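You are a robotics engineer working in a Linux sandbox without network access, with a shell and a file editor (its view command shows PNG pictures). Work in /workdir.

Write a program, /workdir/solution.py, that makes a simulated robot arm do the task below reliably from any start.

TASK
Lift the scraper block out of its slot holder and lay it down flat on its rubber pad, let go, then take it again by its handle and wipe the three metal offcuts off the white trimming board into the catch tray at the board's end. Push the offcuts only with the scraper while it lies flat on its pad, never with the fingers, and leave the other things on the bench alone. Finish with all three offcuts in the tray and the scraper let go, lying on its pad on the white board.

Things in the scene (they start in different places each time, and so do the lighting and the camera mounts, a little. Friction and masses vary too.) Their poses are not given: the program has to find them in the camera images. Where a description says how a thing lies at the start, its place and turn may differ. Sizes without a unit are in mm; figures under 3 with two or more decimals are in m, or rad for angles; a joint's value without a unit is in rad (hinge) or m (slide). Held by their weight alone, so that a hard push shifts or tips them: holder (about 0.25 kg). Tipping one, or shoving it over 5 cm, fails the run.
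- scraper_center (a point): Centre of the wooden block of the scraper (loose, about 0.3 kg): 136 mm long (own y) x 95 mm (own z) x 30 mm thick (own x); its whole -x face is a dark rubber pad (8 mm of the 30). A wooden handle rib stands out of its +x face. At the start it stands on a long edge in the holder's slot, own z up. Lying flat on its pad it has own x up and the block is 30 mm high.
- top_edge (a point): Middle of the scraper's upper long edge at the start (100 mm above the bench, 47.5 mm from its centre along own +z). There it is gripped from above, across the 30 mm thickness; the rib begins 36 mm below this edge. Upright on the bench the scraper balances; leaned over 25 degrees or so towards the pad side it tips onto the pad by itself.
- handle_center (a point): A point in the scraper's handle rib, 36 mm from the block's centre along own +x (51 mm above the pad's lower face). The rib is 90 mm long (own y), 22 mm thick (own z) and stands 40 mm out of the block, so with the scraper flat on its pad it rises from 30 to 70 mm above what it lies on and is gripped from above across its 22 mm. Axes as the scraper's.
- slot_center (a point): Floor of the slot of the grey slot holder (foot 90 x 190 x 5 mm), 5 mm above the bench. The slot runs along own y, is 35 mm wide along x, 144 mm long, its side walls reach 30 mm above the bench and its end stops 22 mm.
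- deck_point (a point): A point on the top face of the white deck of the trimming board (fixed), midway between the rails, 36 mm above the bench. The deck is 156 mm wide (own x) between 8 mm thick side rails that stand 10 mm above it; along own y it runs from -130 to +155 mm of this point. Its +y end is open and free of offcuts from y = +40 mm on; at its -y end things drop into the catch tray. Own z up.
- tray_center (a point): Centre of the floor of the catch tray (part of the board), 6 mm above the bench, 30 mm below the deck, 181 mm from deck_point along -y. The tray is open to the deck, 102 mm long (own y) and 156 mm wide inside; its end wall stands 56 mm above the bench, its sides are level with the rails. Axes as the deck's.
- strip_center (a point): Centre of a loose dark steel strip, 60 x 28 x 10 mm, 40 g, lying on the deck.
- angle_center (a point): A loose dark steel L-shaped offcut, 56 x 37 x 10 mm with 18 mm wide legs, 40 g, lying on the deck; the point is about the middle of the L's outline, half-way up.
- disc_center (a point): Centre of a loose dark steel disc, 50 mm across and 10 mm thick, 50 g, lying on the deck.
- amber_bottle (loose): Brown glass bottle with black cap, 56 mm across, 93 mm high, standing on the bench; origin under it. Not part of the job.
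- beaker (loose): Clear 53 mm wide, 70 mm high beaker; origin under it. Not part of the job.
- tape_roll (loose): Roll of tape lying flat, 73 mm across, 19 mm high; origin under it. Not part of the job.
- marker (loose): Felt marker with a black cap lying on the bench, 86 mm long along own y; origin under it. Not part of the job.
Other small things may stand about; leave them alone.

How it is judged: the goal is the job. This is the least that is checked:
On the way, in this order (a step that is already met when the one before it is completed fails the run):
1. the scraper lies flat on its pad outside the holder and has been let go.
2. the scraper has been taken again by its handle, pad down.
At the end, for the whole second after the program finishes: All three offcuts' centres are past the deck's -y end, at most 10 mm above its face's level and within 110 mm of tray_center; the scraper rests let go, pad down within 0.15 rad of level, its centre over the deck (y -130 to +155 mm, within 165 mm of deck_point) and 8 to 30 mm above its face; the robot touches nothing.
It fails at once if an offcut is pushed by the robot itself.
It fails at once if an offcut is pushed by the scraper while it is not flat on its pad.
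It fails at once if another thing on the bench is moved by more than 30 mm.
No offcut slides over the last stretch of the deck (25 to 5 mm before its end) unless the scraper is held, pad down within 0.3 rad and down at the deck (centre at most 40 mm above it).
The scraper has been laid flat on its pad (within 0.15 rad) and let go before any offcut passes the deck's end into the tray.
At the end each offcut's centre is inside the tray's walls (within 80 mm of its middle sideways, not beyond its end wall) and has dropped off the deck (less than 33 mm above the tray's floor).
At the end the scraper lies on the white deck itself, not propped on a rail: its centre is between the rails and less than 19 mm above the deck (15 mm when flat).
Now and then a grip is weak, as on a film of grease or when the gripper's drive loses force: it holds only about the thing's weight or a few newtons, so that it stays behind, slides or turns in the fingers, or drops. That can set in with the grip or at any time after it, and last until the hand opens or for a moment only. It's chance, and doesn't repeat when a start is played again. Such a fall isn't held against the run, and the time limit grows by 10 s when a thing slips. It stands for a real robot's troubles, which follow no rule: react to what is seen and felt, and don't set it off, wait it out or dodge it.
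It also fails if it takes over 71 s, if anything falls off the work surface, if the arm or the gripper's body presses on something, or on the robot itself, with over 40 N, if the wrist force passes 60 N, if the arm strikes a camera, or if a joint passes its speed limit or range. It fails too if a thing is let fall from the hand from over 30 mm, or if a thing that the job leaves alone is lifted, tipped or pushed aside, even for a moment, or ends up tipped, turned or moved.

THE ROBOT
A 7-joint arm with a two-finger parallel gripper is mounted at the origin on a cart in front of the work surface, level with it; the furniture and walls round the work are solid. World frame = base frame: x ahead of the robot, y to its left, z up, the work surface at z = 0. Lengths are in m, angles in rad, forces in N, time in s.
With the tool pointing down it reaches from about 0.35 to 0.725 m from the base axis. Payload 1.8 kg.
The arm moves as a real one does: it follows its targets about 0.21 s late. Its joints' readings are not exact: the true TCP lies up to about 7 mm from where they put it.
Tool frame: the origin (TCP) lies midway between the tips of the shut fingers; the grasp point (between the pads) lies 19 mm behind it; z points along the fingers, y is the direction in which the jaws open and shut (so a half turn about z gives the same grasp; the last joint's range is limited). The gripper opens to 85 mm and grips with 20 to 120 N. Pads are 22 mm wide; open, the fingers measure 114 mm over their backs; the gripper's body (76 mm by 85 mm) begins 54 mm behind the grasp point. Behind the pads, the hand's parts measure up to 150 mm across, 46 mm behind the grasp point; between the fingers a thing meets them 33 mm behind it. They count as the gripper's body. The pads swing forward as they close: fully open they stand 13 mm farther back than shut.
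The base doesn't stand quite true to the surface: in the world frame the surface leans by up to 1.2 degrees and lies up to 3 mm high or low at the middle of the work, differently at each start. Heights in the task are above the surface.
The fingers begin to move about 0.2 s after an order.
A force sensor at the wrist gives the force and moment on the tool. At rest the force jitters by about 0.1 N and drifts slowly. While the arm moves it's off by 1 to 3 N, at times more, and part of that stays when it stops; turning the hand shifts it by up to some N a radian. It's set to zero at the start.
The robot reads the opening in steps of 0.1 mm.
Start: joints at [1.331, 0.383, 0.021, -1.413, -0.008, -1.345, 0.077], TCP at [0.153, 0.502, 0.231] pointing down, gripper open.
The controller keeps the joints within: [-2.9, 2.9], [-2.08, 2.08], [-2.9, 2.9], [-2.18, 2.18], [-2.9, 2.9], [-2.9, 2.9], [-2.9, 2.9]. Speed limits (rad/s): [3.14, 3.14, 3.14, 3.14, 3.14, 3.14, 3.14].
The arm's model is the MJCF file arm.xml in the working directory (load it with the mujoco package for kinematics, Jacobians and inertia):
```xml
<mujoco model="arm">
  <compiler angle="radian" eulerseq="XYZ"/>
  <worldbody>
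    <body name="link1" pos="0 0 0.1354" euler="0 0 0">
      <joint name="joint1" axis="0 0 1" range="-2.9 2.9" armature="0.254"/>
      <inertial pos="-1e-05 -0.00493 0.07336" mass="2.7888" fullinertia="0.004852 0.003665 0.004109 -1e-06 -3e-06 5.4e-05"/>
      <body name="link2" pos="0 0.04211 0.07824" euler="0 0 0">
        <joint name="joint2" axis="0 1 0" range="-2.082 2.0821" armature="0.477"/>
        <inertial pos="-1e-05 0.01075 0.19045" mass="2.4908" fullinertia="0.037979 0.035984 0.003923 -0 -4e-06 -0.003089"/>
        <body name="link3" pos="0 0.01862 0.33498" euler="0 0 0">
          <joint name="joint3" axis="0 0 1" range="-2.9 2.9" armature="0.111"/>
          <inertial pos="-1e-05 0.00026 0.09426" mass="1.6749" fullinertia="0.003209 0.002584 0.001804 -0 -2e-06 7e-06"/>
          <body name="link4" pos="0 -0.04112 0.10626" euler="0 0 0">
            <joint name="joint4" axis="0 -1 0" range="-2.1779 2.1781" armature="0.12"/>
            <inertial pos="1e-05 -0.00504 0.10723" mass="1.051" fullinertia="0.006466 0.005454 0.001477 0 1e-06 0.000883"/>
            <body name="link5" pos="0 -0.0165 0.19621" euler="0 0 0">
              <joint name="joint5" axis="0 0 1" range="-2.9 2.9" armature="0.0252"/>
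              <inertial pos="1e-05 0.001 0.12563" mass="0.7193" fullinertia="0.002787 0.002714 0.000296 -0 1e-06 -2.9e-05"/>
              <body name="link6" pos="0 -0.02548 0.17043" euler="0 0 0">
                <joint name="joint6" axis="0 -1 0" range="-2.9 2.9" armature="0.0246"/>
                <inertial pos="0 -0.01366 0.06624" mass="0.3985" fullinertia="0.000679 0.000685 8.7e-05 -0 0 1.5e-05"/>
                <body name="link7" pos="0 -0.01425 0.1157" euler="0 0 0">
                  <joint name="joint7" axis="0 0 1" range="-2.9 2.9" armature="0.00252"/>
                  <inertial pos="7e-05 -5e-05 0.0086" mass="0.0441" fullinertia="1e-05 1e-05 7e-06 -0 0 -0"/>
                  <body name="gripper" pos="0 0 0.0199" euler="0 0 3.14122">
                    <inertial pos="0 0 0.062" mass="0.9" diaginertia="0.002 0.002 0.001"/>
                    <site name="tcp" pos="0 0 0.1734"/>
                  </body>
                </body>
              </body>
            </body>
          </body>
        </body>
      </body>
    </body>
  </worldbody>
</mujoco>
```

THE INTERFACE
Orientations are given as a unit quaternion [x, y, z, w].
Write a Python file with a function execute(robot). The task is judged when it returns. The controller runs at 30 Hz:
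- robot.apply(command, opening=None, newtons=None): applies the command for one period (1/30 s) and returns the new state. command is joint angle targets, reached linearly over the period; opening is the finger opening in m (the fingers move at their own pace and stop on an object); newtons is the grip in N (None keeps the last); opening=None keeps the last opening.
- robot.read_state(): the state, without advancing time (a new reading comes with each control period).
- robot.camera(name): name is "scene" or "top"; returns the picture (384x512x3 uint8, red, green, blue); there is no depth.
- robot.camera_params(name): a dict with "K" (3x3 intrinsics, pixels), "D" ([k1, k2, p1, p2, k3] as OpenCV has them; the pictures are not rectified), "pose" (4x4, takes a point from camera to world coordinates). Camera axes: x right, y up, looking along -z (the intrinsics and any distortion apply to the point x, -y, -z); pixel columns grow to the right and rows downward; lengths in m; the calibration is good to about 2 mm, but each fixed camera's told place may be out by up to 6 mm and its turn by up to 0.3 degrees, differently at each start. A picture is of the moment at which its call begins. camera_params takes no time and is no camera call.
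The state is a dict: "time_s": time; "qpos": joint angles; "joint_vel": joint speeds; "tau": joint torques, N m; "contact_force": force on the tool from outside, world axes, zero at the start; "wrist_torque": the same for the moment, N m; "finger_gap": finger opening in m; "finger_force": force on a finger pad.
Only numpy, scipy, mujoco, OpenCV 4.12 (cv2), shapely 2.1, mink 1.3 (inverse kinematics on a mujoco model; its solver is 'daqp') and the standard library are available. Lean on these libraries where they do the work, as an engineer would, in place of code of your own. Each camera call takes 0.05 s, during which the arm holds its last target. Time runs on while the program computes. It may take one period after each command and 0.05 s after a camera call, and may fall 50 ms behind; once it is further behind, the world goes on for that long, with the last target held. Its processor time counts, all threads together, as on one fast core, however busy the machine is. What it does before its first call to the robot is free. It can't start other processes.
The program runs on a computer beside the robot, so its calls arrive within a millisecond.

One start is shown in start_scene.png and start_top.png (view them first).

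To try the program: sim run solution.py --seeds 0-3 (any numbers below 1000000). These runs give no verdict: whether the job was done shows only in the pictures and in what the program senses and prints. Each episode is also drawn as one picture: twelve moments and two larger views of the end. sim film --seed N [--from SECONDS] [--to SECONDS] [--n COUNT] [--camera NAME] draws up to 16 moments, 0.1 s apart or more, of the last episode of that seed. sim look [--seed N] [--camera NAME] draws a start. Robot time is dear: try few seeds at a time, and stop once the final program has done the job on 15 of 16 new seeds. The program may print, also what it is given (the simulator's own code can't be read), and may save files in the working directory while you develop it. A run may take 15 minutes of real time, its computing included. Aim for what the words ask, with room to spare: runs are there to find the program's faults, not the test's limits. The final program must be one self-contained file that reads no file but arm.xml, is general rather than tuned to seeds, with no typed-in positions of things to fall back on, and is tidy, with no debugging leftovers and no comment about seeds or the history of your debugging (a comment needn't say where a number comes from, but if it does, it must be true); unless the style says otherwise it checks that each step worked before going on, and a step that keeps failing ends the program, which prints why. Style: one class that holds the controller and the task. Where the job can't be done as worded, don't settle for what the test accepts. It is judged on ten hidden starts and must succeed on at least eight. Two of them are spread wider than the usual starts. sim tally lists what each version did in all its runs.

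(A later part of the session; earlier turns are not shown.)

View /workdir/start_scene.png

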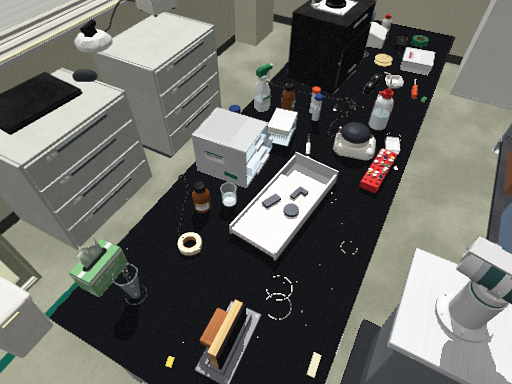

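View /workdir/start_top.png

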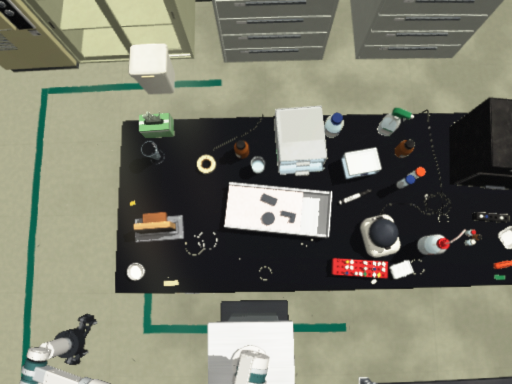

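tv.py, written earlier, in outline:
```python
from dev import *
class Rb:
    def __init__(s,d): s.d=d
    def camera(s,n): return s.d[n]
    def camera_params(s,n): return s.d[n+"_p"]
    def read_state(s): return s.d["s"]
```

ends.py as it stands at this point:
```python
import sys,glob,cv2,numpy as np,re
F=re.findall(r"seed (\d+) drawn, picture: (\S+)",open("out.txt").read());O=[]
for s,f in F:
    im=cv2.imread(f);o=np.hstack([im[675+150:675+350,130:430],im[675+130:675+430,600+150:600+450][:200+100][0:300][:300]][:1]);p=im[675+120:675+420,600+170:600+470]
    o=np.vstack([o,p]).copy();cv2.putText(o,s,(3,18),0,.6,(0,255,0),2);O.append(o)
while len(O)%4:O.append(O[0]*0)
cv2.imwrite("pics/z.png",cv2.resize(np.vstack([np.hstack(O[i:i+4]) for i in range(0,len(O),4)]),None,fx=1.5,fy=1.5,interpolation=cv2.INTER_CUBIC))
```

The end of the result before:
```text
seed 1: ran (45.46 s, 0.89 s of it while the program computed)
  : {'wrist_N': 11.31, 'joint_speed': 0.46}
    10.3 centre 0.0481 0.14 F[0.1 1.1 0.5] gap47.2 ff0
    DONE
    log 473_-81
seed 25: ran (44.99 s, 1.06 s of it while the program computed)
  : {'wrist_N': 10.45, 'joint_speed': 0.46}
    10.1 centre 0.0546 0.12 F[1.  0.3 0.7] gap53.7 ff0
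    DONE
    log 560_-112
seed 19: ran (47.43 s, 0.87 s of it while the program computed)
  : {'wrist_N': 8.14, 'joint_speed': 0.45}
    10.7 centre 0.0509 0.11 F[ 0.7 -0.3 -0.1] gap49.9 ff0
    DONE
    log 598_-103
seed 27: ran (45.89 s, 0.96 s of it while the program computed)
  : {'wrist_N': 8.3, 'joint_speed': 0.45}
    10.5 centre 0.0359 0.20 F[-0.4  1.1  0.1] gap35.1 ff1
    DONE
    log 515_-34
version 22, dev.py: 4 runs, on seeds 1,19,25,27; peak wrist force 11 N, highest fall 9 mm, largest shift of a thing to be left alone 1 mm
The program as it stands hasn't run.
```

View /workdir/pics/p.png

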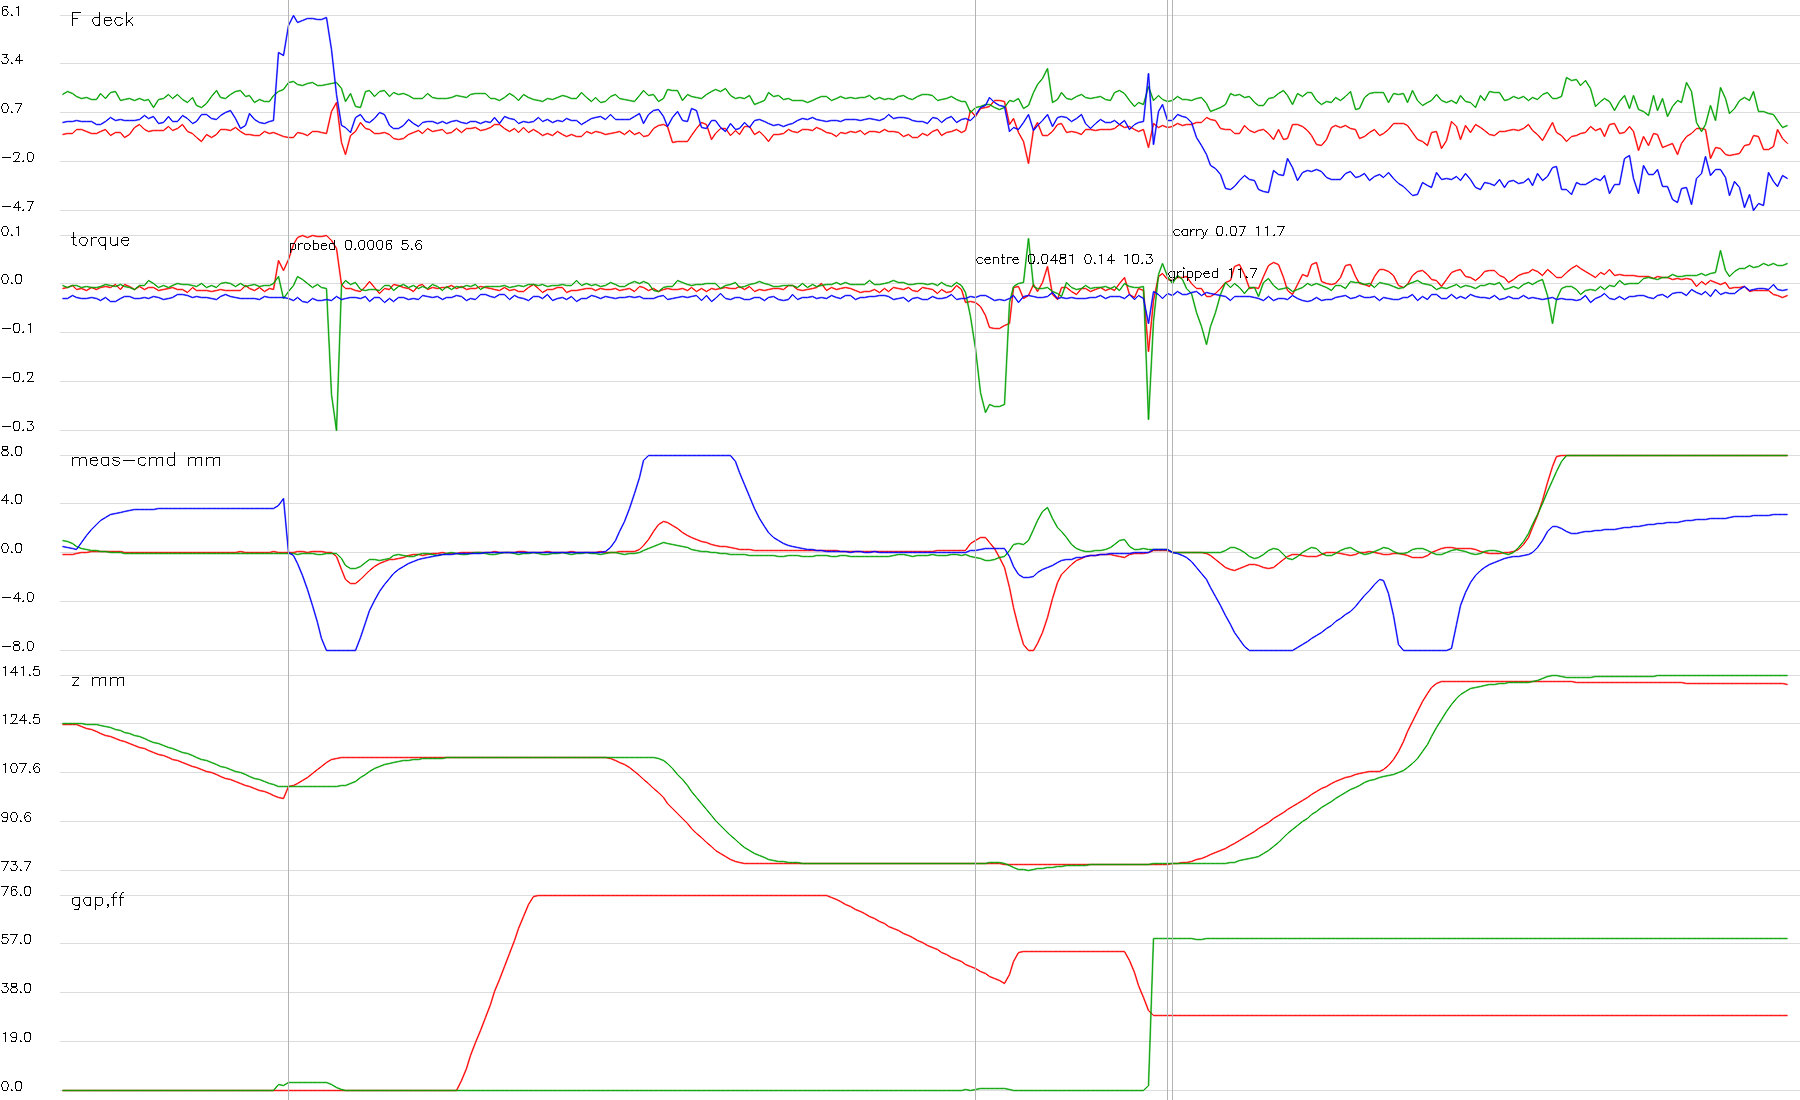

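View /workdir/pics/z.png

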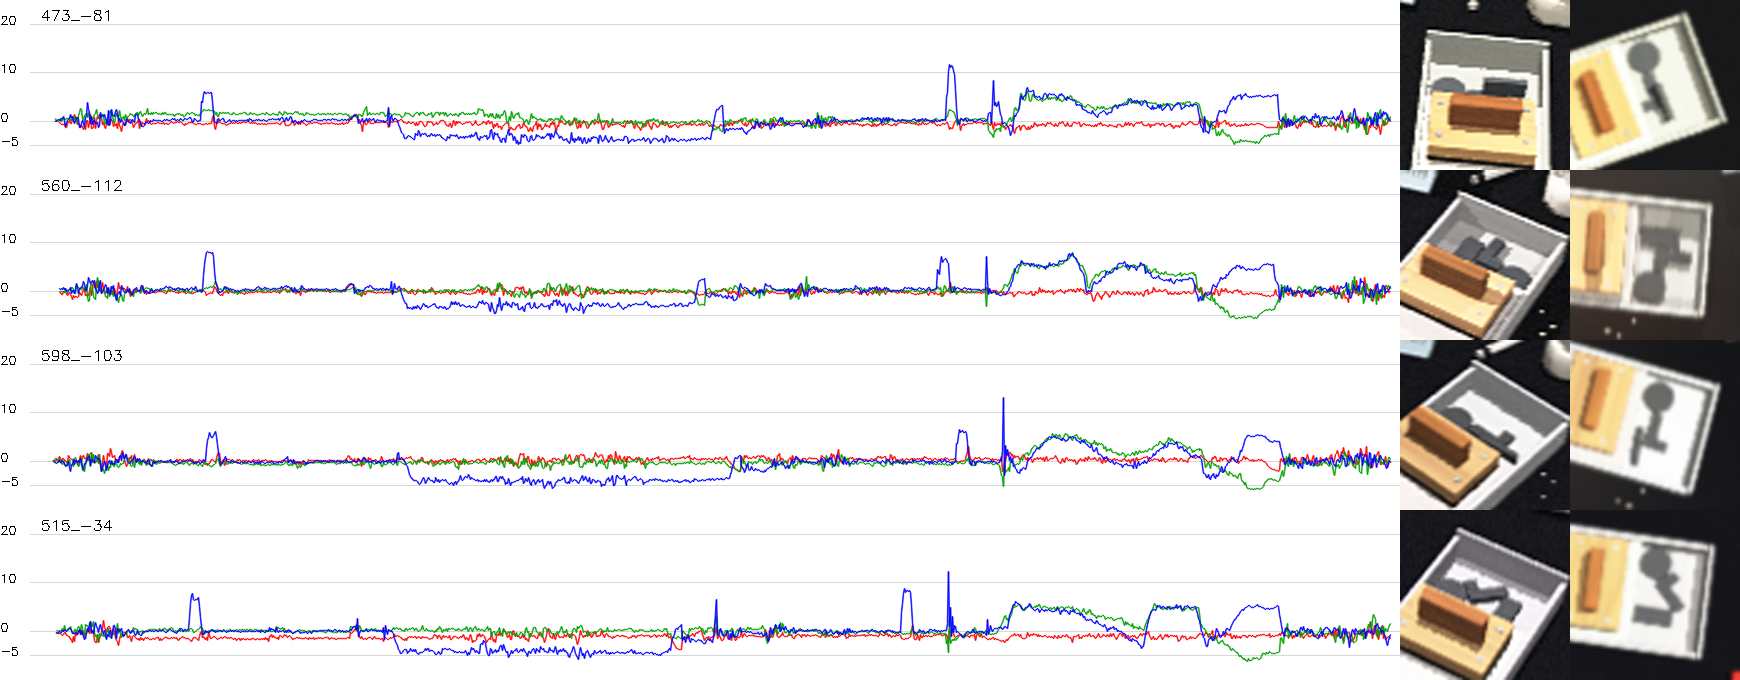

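```bash
cd /workdir; python - <<'E'
from tv import *
D=pickle.load(open("data/r515_-34.pkl","rb"));L=D["log"];print(D["notes"])
rb=Rb({n+"_p":D["params"][n] for n in CAMERAS});rb.d["s"]=L[0][1];t=Dev(rb);B=np.linalg.inv(D["board"])
td=[a for a,n in D["notes"] if n=="down"][0]
for q,s in L:
    if td<s["time_s"]<td+1.7: T=B@t.forward(s["qpos"]);sg=np.sign(T[2,1]);g=s["finger_gap"]/2+.0145;print(round(s["time_s"],2),(t.transform(T,-sg*g*Y-.004*Z)*1e3).round(),(t.transform(T,-sg*.075*Y-.065*Z)*1e3).round(),(s["contact_force"]@D["board"][:3,:3]).round(1),(s["wrist_torque"]@D["board"][:3,:3]).round(2),round(s["finger_force"],1))
P=D["pics"];O=[]
for j in (0,-3,-2): O.append(np.vstack([P[2*j][2][150:270,220:360],P[2*j+1][2][160:280,190:330]]))
a=P[0][2].max(2);b=P[-4][2].max(2);c=P[1][2].max(2);d=P[-3][2].max(2);O.append(np.vstack([np.dstack([a,a,b])[150:270,220:360],np.dstack([c,c,d])[160:280,190:330]]))
cv2.imwrite("pics/p.png",cv2.resize(np.hstack(O)[:,:,::-1],None,fx=3.4,fy=3.4,interpolation=cv2.INTER_CUBIC))
E
```

View /workdir/pics/p.png

```text
[(0.0, 'look deck 759 rear 0.020 tray 0'), (5.2583, 'probed 0.0044'), (10.4583, 'centre 0.0359 0.20'), (11.5583, 'gripped'), (11.5917, 'carry 0.07'), (18.425, 'hover'), (19.2583, 'hover'), (20.9917, 'down'), (23.525, 'laid'), (28.425, 'probed -0.0027'), (30.025, 'gripped'), (31.225, 'gripped'), (37.8917, 'wiped'), (44.2583, 'look deck 0 rear -1.000 tray 899')]
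21.02 [-4. 72. 36.] [-3. -4. 37.] [-3.4 -1.5  0.6] [-0.47  0.16  0.4 ] 59.9
21.06 [-4. 72. 36.] [-3. -4. 37.] [-3.6 -0.9  0.4] [-0.43  0.18  0.44] 59.8
21.09 [-4. 72. 36.] [-3. -4. 37.] [-3.6 -1.   0.8] [-0.44  0.19  0.45] 59.9
21.12 [-4. 72. 36.] [-3. -4. 37.] [-3.7 -1.3  1. ] [-0.4   0.18  0.46] 59.9
21.16 [-4. 72. 36.] [-3. -4. 37.] [-3.7 -1.5  1. ] [-0.38  0.2   0.49] 59.9
21.19 [-4. 72. 36.] [-3. -4. 37.] [-3.7 -1.4  1.4] [-0.36  0.19  0.5 ] 60.0
21.23 [-3. 72. 34.] [-4. -4. 37.] [-1.4  0.2 -1.9] [-0.77  0.12  0.1 ] 0.8
21.26 [-3. 71. 33.] [-3. -3. 37.] [-1.4  0.  -1.3] [-0.7   0.05  0.02] 0.7
21.29 [-3. 70. 31.] [-3. -2. 37.] [-1.6 -0.5 -1.1] [-0.72  0.06  0.03] 0.7
21.32 [-3. 69. 29.] [-3. -2. 37.] [-1.2 -0.5 -2.2] [-0.75  0.   -0.02] 0.7
21.36 [-3. 69. 27.] [-3. -0. 37.] [-1.4 -0.7 -1.7] [-0.72  0.04  0.02] 0.6
21.39 [-3. 69. 26.] [-2.  1. 37.] [-0.7 -1.2 -1. ] [-0.77  0.03 -0.01] 0.7
21.43 [-3. 69. 26.] [-2.  1. 37.] [-1.4 -0.8 -0.7] [-0.7   0.05  0.02] 0.6
21.46 [-3. 69. 26.] [-2.  1. 37.] [-1.1  0.5 -1.9] [-0.7   0.02 -0.01] 0.6
21.49 [-3. 69. 26.] [-3.  0. 37.] [-0.8  0.2 -2.3] [-0.74 -0.   -0.03] 0.6
21.52 [-3. 69. 26.] [-3.  0. 37.] [-0.8  0.6 -1.5] [-0.65  0.04  0.01] 0.5
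21.56 [-3. 68. 26.] [-3. -0. 37.] [-0.4  0.6 -1.7] [-0.67  0.02 -0.01] 0.6
21.59 [-3. 68. 26.] [-3. -1. 37.] [-0.7  0.4 -1.7] [-0.7  -0.   -0.03] 0.6
21.62 [-3. 67. 25.] [-3. -1. 37.] [-1.   0.5 -1.9] [-0.7   0.01 -0.02] 0.6
21.66 [-3. 67. 25.] [-3. -2. 37.] [-0.4  0.8 -2.1] [-0.71 -0.   -0.03] 0.6
21.69 [-3. 66. 25.] [-3. -2. 37.] [-0.3  0.6 -2.1] [-0.71 -0.02 -0.04] 0.6
21.73 [-3. 66. 25.] [-3. -2. 37.] [-0.3  0.5 -1.9] [-0.7  -0.02 -0.05] 0.6
21.76 [-4. 66. 25.] [-4. -2. 37.] [-0.1  0.6 -1.8] [-0.69 -0.04 -0.07] 0.6
21.79 [-4. 66. 26.] [-4. -3. 37.] [-0.   0.9 -2. ] [-0.68 -0.03 -0.06] 0.6
21.82 [-4. 65. 26.] [-4. -3. 37.] [ 0.1  0.8 -1.8] [-0.69 -0.03 -0.05] 0.6
21.86 [-5. 64. 26.] [-5. -4. 37.] [ 0.2  0.4 -1.8] [-0.69 -0.03 -0.06] 0.6
21.89 [-6. 63. 26.] [-5. -5. 37.] [-0.7  0.6 -2.2] [-0.7  -0.02 -0.03] 0.6
21.93 [-6. 62. 26.] [-6. -7. 37.] [-1.3 -0.  -2.4] [-0.74  0.02 -0.01] 0.6
21.96 [-6. 60. 26.] [-6. -8. 38.] [-1.8 -0.6 -2.4] [-0.73  0.05  0.02] 0.6
21.99 [-6. 59. 27.] [ -6. -10.  39.] [-1.4  0.2 -2.4] [-0.72  0.06  0.04] 0.6
22.02 [-6. 57. 28.] [ -5. -11.  40.] [-1.2 -0.2 -1.9] [-0.71  0.06  0.04] 0.6
22.06 [-5. 55. 29.] [ -5. -13.  41.] [-1.5  0.4 -1.8] [-0.7   0.05  0.03] 0.6
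22.09 [-5. 54. 30.] [ -5. -15.  42.] [-1.   0.7 -1.6] [-0.71  0.05  0.02] 0.6
22.12 [-5. 52. 31.] [ -5. -17.  43.] [-1.7  0.6 -1.9] [-0.73  0.06  0.03] 0.6
22.16 [-4. 50. 32.] [ -4. -18.  44.] [-1.2  0.8 -1.8] [-0.72  0.04  0.02] 0.6
22.19 [-4. 48. 33.] [ -4. -20.  45.] [-1.3  0.7 -2. ] [-0.72  0.05  0.03] 0.6
22.23 [-4. 46. 34.] [ -4. -22.  46.] [-1.   0.6 -2.4] [-0.73  0.05  0.02] 0.6
22.26 [-4. 45. 35.] [ -4. -24.  47.] [-1.2 -0.2 -1.1] [-0.58  0.06  0.04] 0.0
22.29 [-3. 43. 37.] [ -3. -25.  48.] [-0.8  1.1  0.7] [-0.51  0.05  0.01] 0.0
22.32 [-3. 42. 38.] [ -3. -27.  49.] [1.  3.1 6.6] [-1.75 -0.04 -0.1 ] 5.5
22.36 [-4. 38. 38.] [ -4. -30.  49.] [-1.4 -0.9 -0.4] [-0.6   0.11  0.1 ] 0.0
22.39 [-4. 36. 39.] [ -4. -32.  50.] [-1.2 -0.  -0.8] [-0.57  0.06  0.04] 0.0
22.43 [-3. 35. 40.] [ -3. -33.  52.] [-0.8  0.5 -0.3] [-0.53  0.03 -0.01] 0.0
22.46 [-2. 34. 41.] [ -3. -35.  52.] [-1.2  0.2  0.5] [-0.47  0.04 -0.01] 0.0
22.49 [-3. 32. 41.] [ -3. -37.  53.] [-1.9  0.2  0. ] [-0.52  0.05  0.  ] 0.0
22.52 [-3. 30. 41.] [ -4. -38.  53.] [-2.  -0.3 -0.9] [-0.57  0.07  0.04] 0.0
22.56 [-3. 29. 42.] [ -4. -39.  53.] [-1.7 -0.8 -0.9] [-0.57  0.06  0.03] 0.0
22.59 [-3. 29. 42.] [ -4. -39.  54.] [-0.9 -0.3 -1. ] [-0.55  0.05  0.01] 0.0
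22.62 [-3. 29. 43.] [ -3. -39.  54.] [-0.7  0.2 -0.8] [-0.56  0.05  0.02] 0.0
22.66 [-3. 29. 44.] [ -3. -39.  55.] [-0.5  0.2 -0.4] [-0.55  0.04  0.  ] 0.0
```

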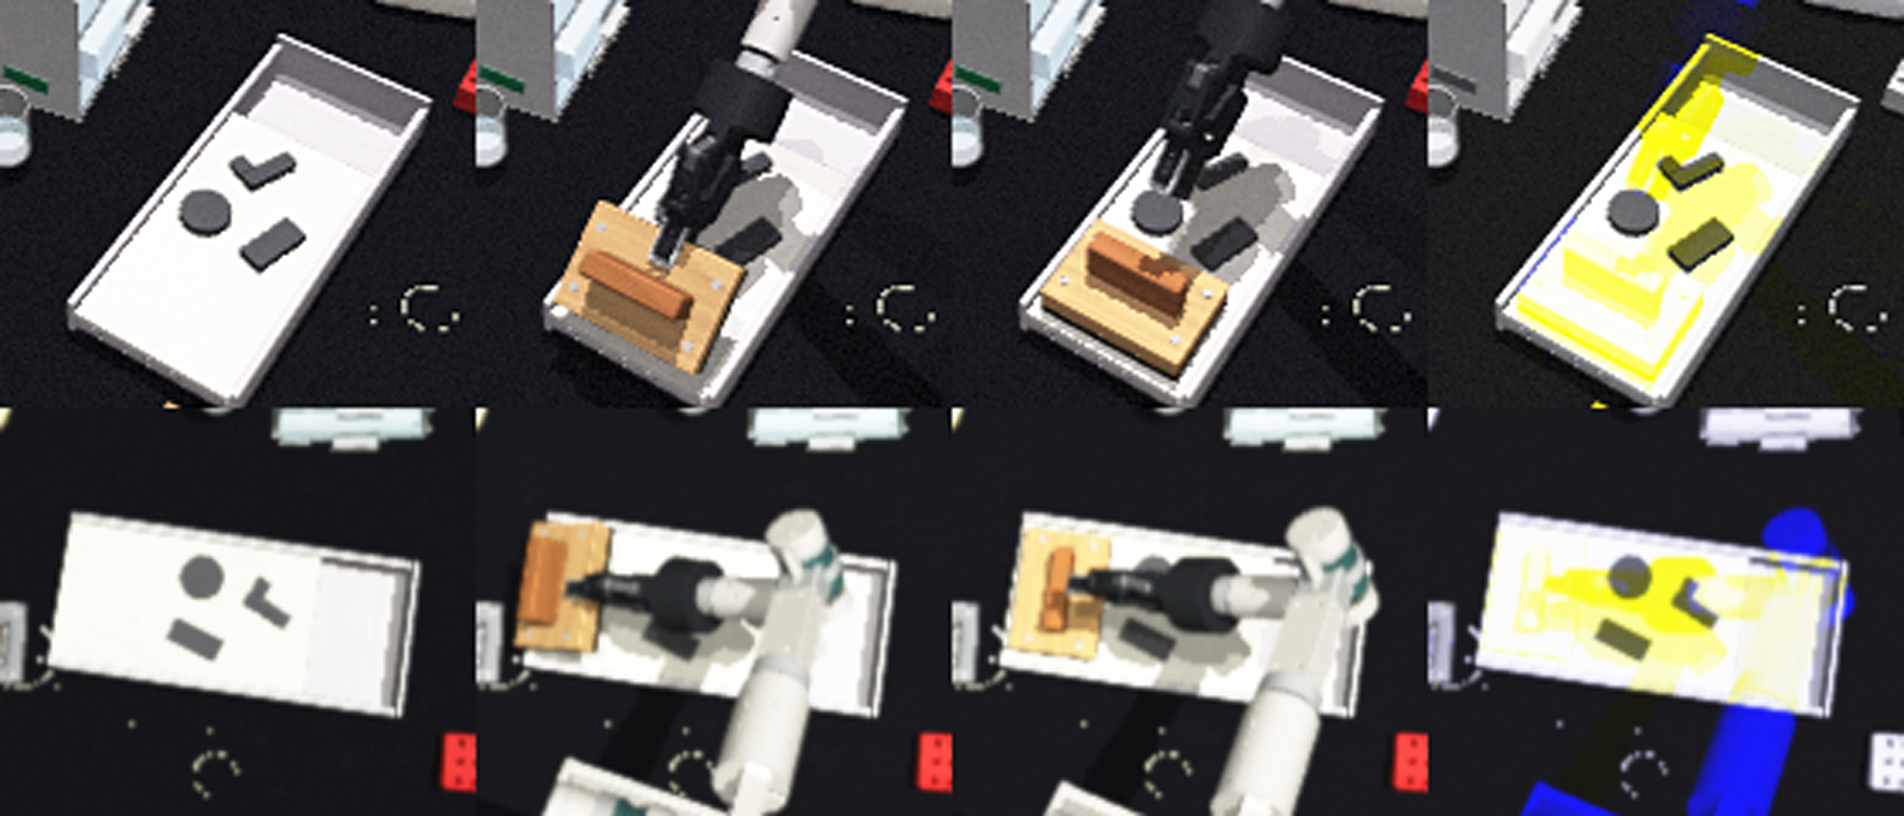

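```bash
cd /workdir; awk 'length>120' solution.py; sim run solution.py --seeds 2000-2007 > out.txt; grep -v "printed\|drawn" out.txt | sed 's/peaks (.*limit)//'; python ends.py; sim tally | tail -1
```

View /workdir/pics/z.png

```text
seed 2000: ran (45.91 s, 0.91 s of it while the program computed)
  : {'wrist_N': 10.59, 'joint_speed': 0.45}
    Done: the deck is clear and the scraper lies on it.
seed 2001: ran (45.83 s, 0.87 s of it while the program computed)
  : {'wrist_N': 21.46, 'joint_speed': 0.46}
    Done: the deck is clear and the scraper lies on it.
seed 2002: ran (45.47 s, 0.87 s of it while the program computed)
  : {'wrist_N': 7.97, 'joint_speed': 0.44}
    Done: the deck is clear and the scraper lies on it.
seed 2003: ran (46.72 s, 0.85 s of it while the program computed)
  : {'wrist_N': 14.96, 'joint_speed': 0.45}
    The grip went weak: gripping again.
    Done: the deck is clear and the scraper lies on it.
seed 2004: ran (44.06 s, 0.89 s of it while the program computed)
  : {'wrist_N': 18.97, 'joint_speed': 0.44}
    Done: the deck is clear and the scraper lies on it.
seed 2005: ran (44.39 s, 0.79 s of it while the program computed)
  : {'wrist_N': 13.1, 'joint_speed': 0.54}
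    Done: the deck is clear and the scraper lies on it.
seed 2006: ran (61.01 s, 1.24 s of it while the program computed)
  : {'wrist_N': 8.2, 'joint_speed': 0.46}
    Trying again: the scraper slipped out of the grip.
    Done: the deck is clear and the scraper lies on it.
seed 2007: ran (45.73 s, 0.76 s of it while the program computed)
  : {'wrist_N': 9.09, 'joint_speed': 0.45}
    Done: the deck is clear and the scraper lies on it.
8 run
version 23, solution.py as it stands: 8 runs, on seeds 2000-2007; peak wrist force 22 N, highest fall 6 mm, largest shift of a thing to be left alone 8 mm
```

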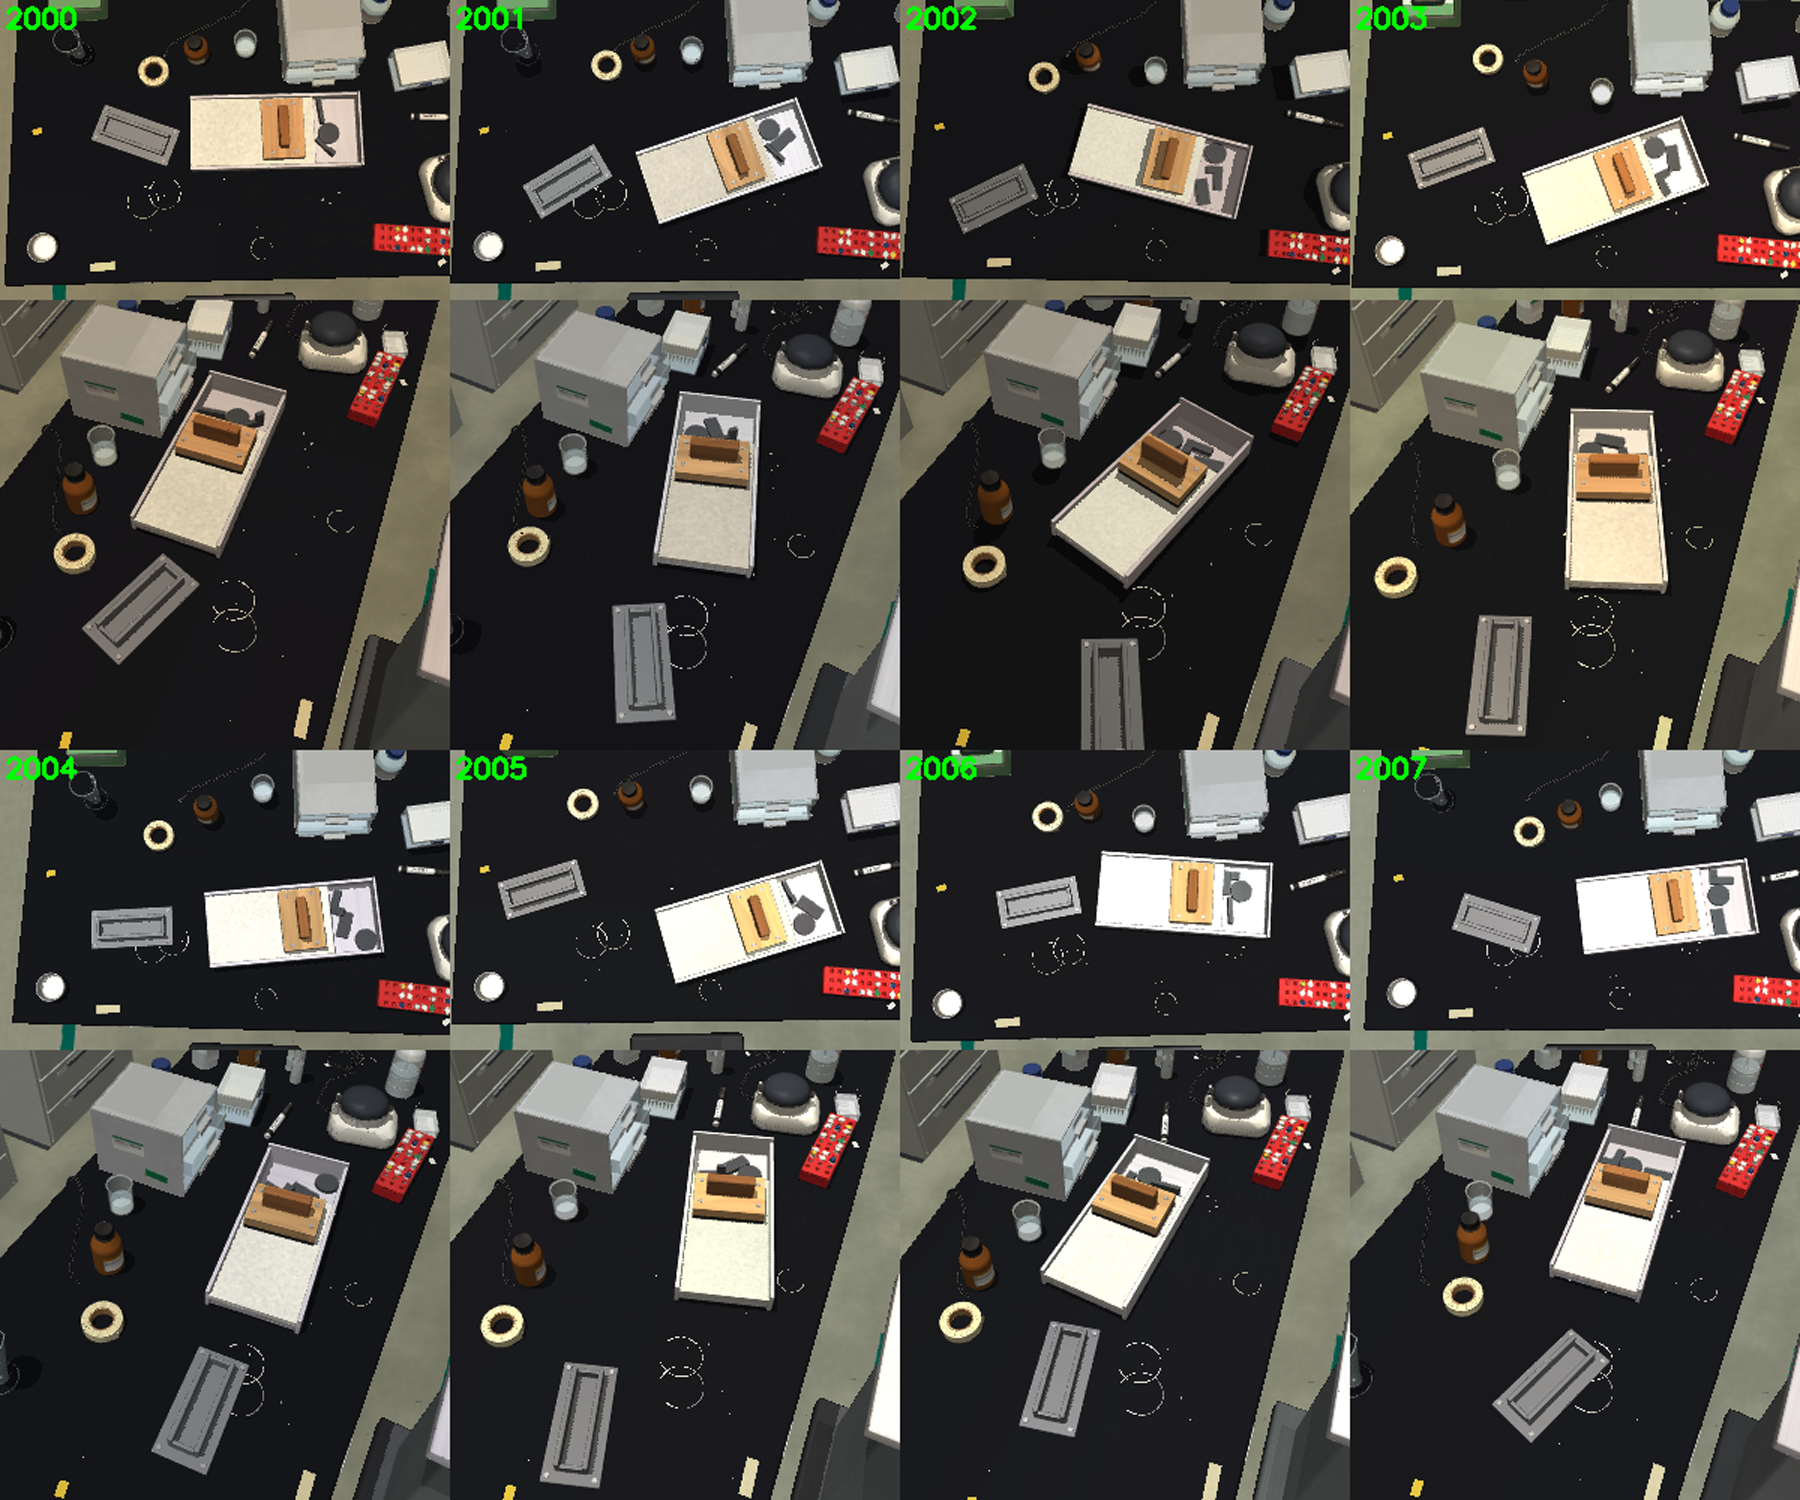

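```bash
cd /workdir; cp out.txt out1.txt; sim run solution.py --seeds 2008-2015 > out.txt; grep -v "printed\|drawn" out.txt | sed 's/peaks (.*limit)//'; python ends.py; sim tally | tail -1; python - <<'E'
import re,cv2,numpy as np
O=[]
for s,f in re.findall(r"seed (\d+) drawn, picture: (\S+)",open("out1.txt").read()+open("out.txt").read()):
    im=cv2.imread(f).max(2);a=im[:225,:300];b=im[450:675,900:1200];o=cv2.resize(np.dstack([a,a,b])[85:225,80:200],None,fx=3,fy=3,interpolation=cv2.INTER_CUBIC);cv2.putText(o,s,(3,18),0,.6,(0,255,0),2);O.append(o)
O+=[O[0]*0]*2
cv2.imwrite("pics/p.png",np.vstack([np.hstack(O[i:i+6]) for i in (0,6,12)]))
E
```

View /workdir/pics/z.png

View /workdir/pics/p.png

```text
seed 2008: ran (45.01 s, 0.84 s of it while the program computed)
  : {'wrist_N': 8.88, 'joint_speed': 0.47}
    Done: the deck is clear and the scraper lies on it.
seed 2009: ran (44.45 s, 0.88 s of it while the program computed)
  : {'wrist_N': 10.14, 'joint_speed': 0.46}
    Done: the deck is clear and the scraper lies on it.
seed 2010: ran (50.04 s, 1.68 s of it while the program computed)
  : {'wrist_N': 8.2, 'joint_speed': 0.5}
    Done: the deck is clear and the scraper lies on it.
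seed 2011: ran (44.95 s, 0.88 s of it while the program computed)
  : {'wrist_N': 7.46, 'joint_speed': 0.45}
    Done: the deck is clear and the scraper lies on it.
seed 2012: ran (44.84 s, 0.88 s of it while the program computed)
  : {'wrist_N': 8.89, 'joint_speed': 0.44}
    Done: the deck is clear and the scraper lies on it.
seed 2013: ran (45.03 s, 0.87 s of it while the program computed)
  : {'wrist_N': 11.03, 'joint_speed': 0.62}
    Done: the deck is clear and the scraper lies on it.
seed 2014: ran (43.31 s, 0.81 s of it while the program computed)
  : {'wrist_N': 10.33, 'joint_speed': 0.45}
    Done: the deck is clear and the scraper lies on it.
seed 2015: ran (45.19 s, 0.79 s of it while the program computed)
  : {'wrist_N': 14.79, 'joint_speed': 0.45}
    Done: the deck is clear and the scraper lies on it.
8 run
version 23, solution.py as it stands: 16 runs, on seeds 2000-2015; peak wrist force 22 N, highest fall 6 mm, largest shift of a thing to be left alone 8 mm
```

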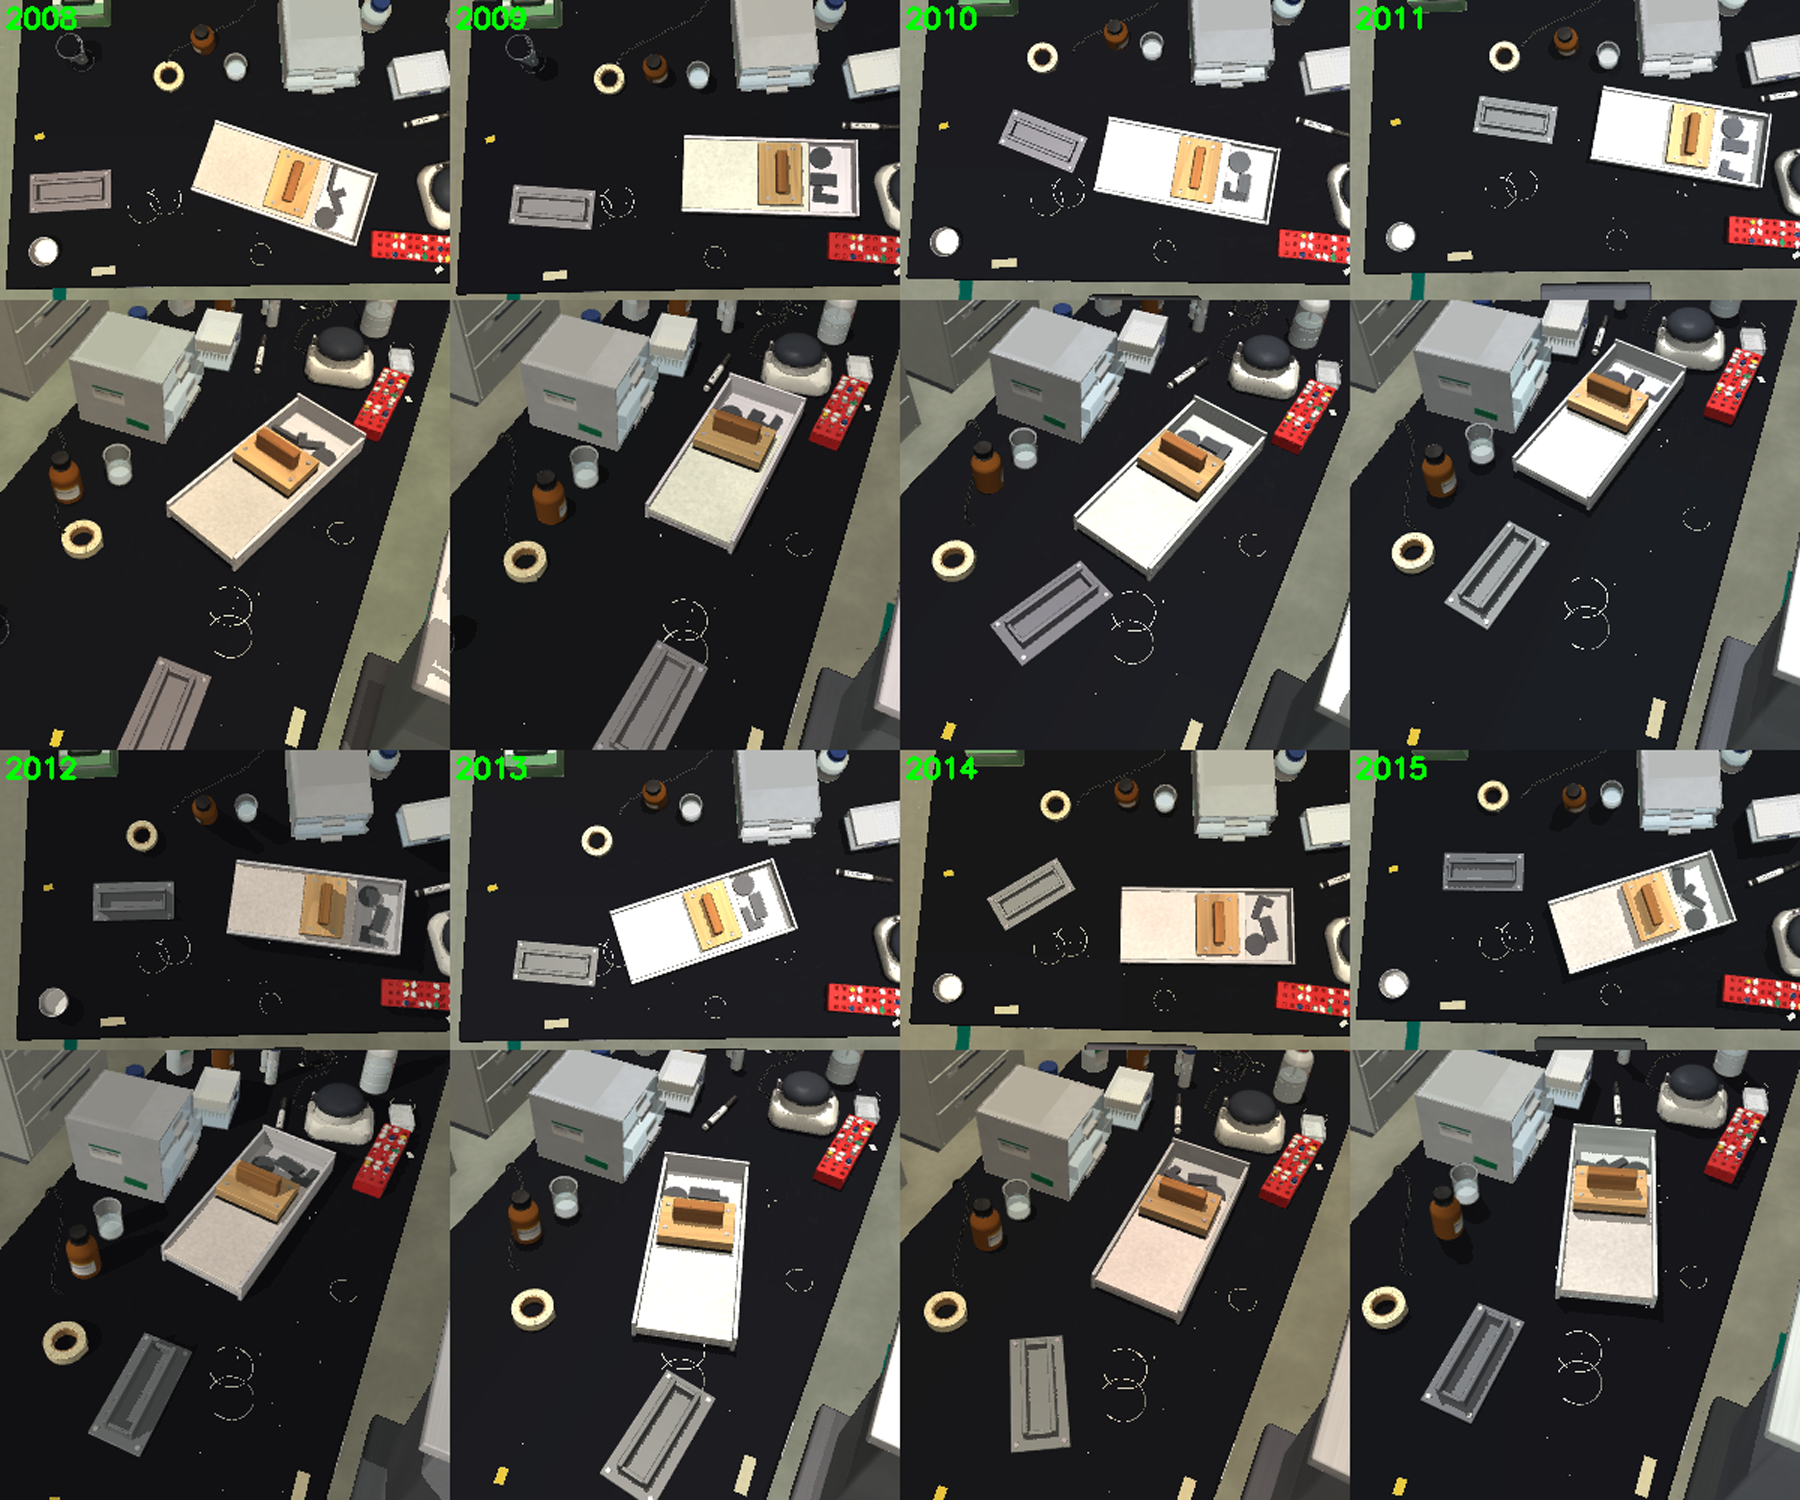

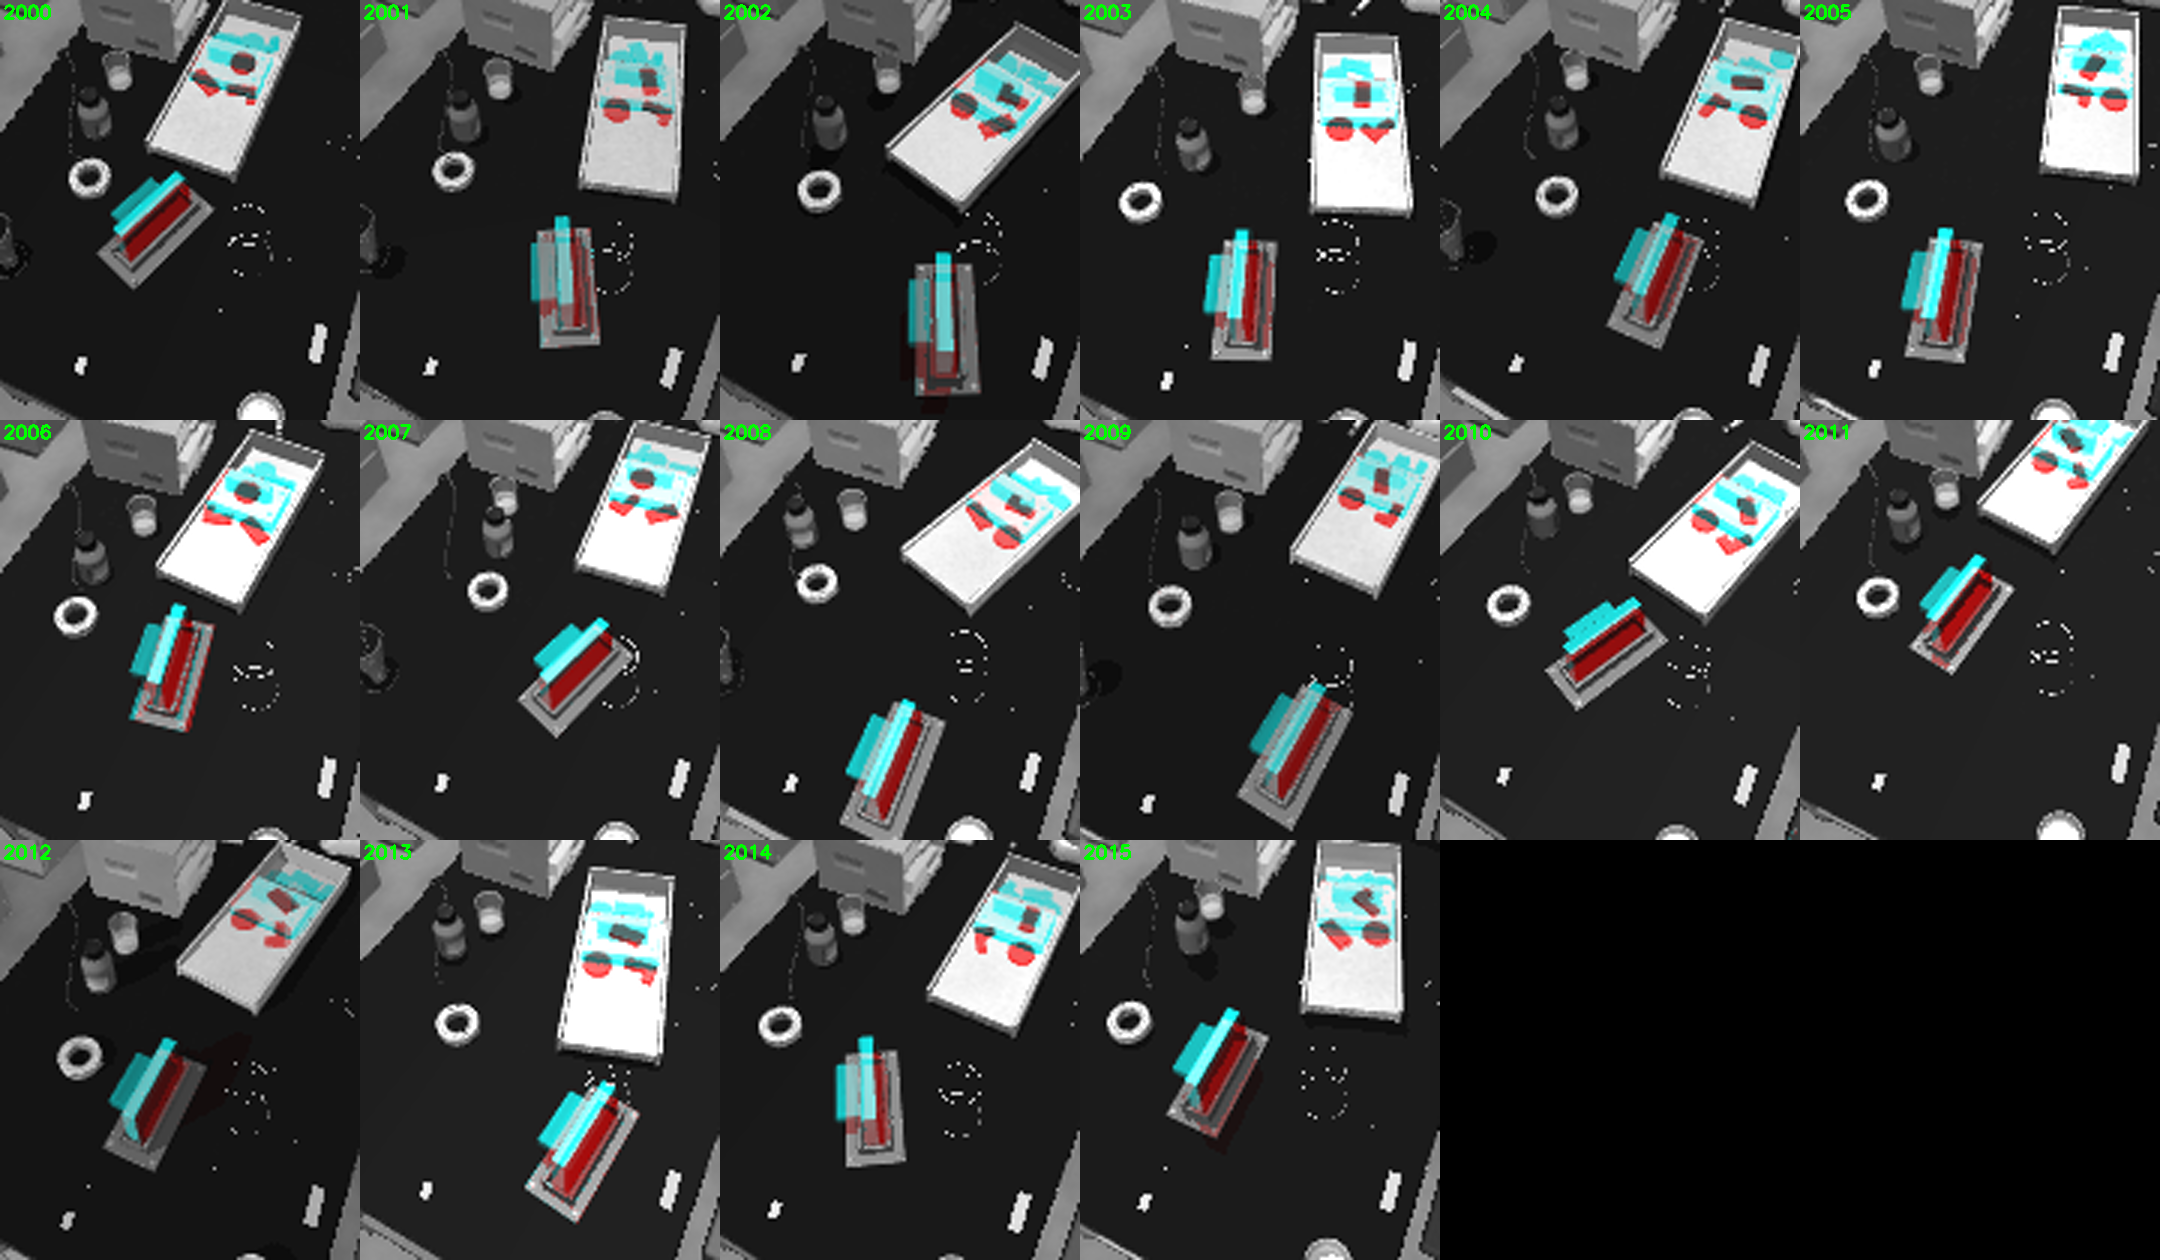

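```bash
cd /workdir; mkdir -p dev_files; for f in *.py *.sh out*.txt data; do [ $f != solution.py ] && mv $f dev_files/; done; rm -rf __pycache__; grep -c "dbg\|self.note\|pickle" solution.py; sim tally | tail -1; ls
```

```text
0
version 23, solution.py as it stands: 16 runs, on seeds 2000-2015; peak wrist force 22 N, highest fall 6 mm, largest shift of a thing to be left alone 8 mm
arm.xml
dev_files
pics
solution.py
start_scene.png
start_top.png
```

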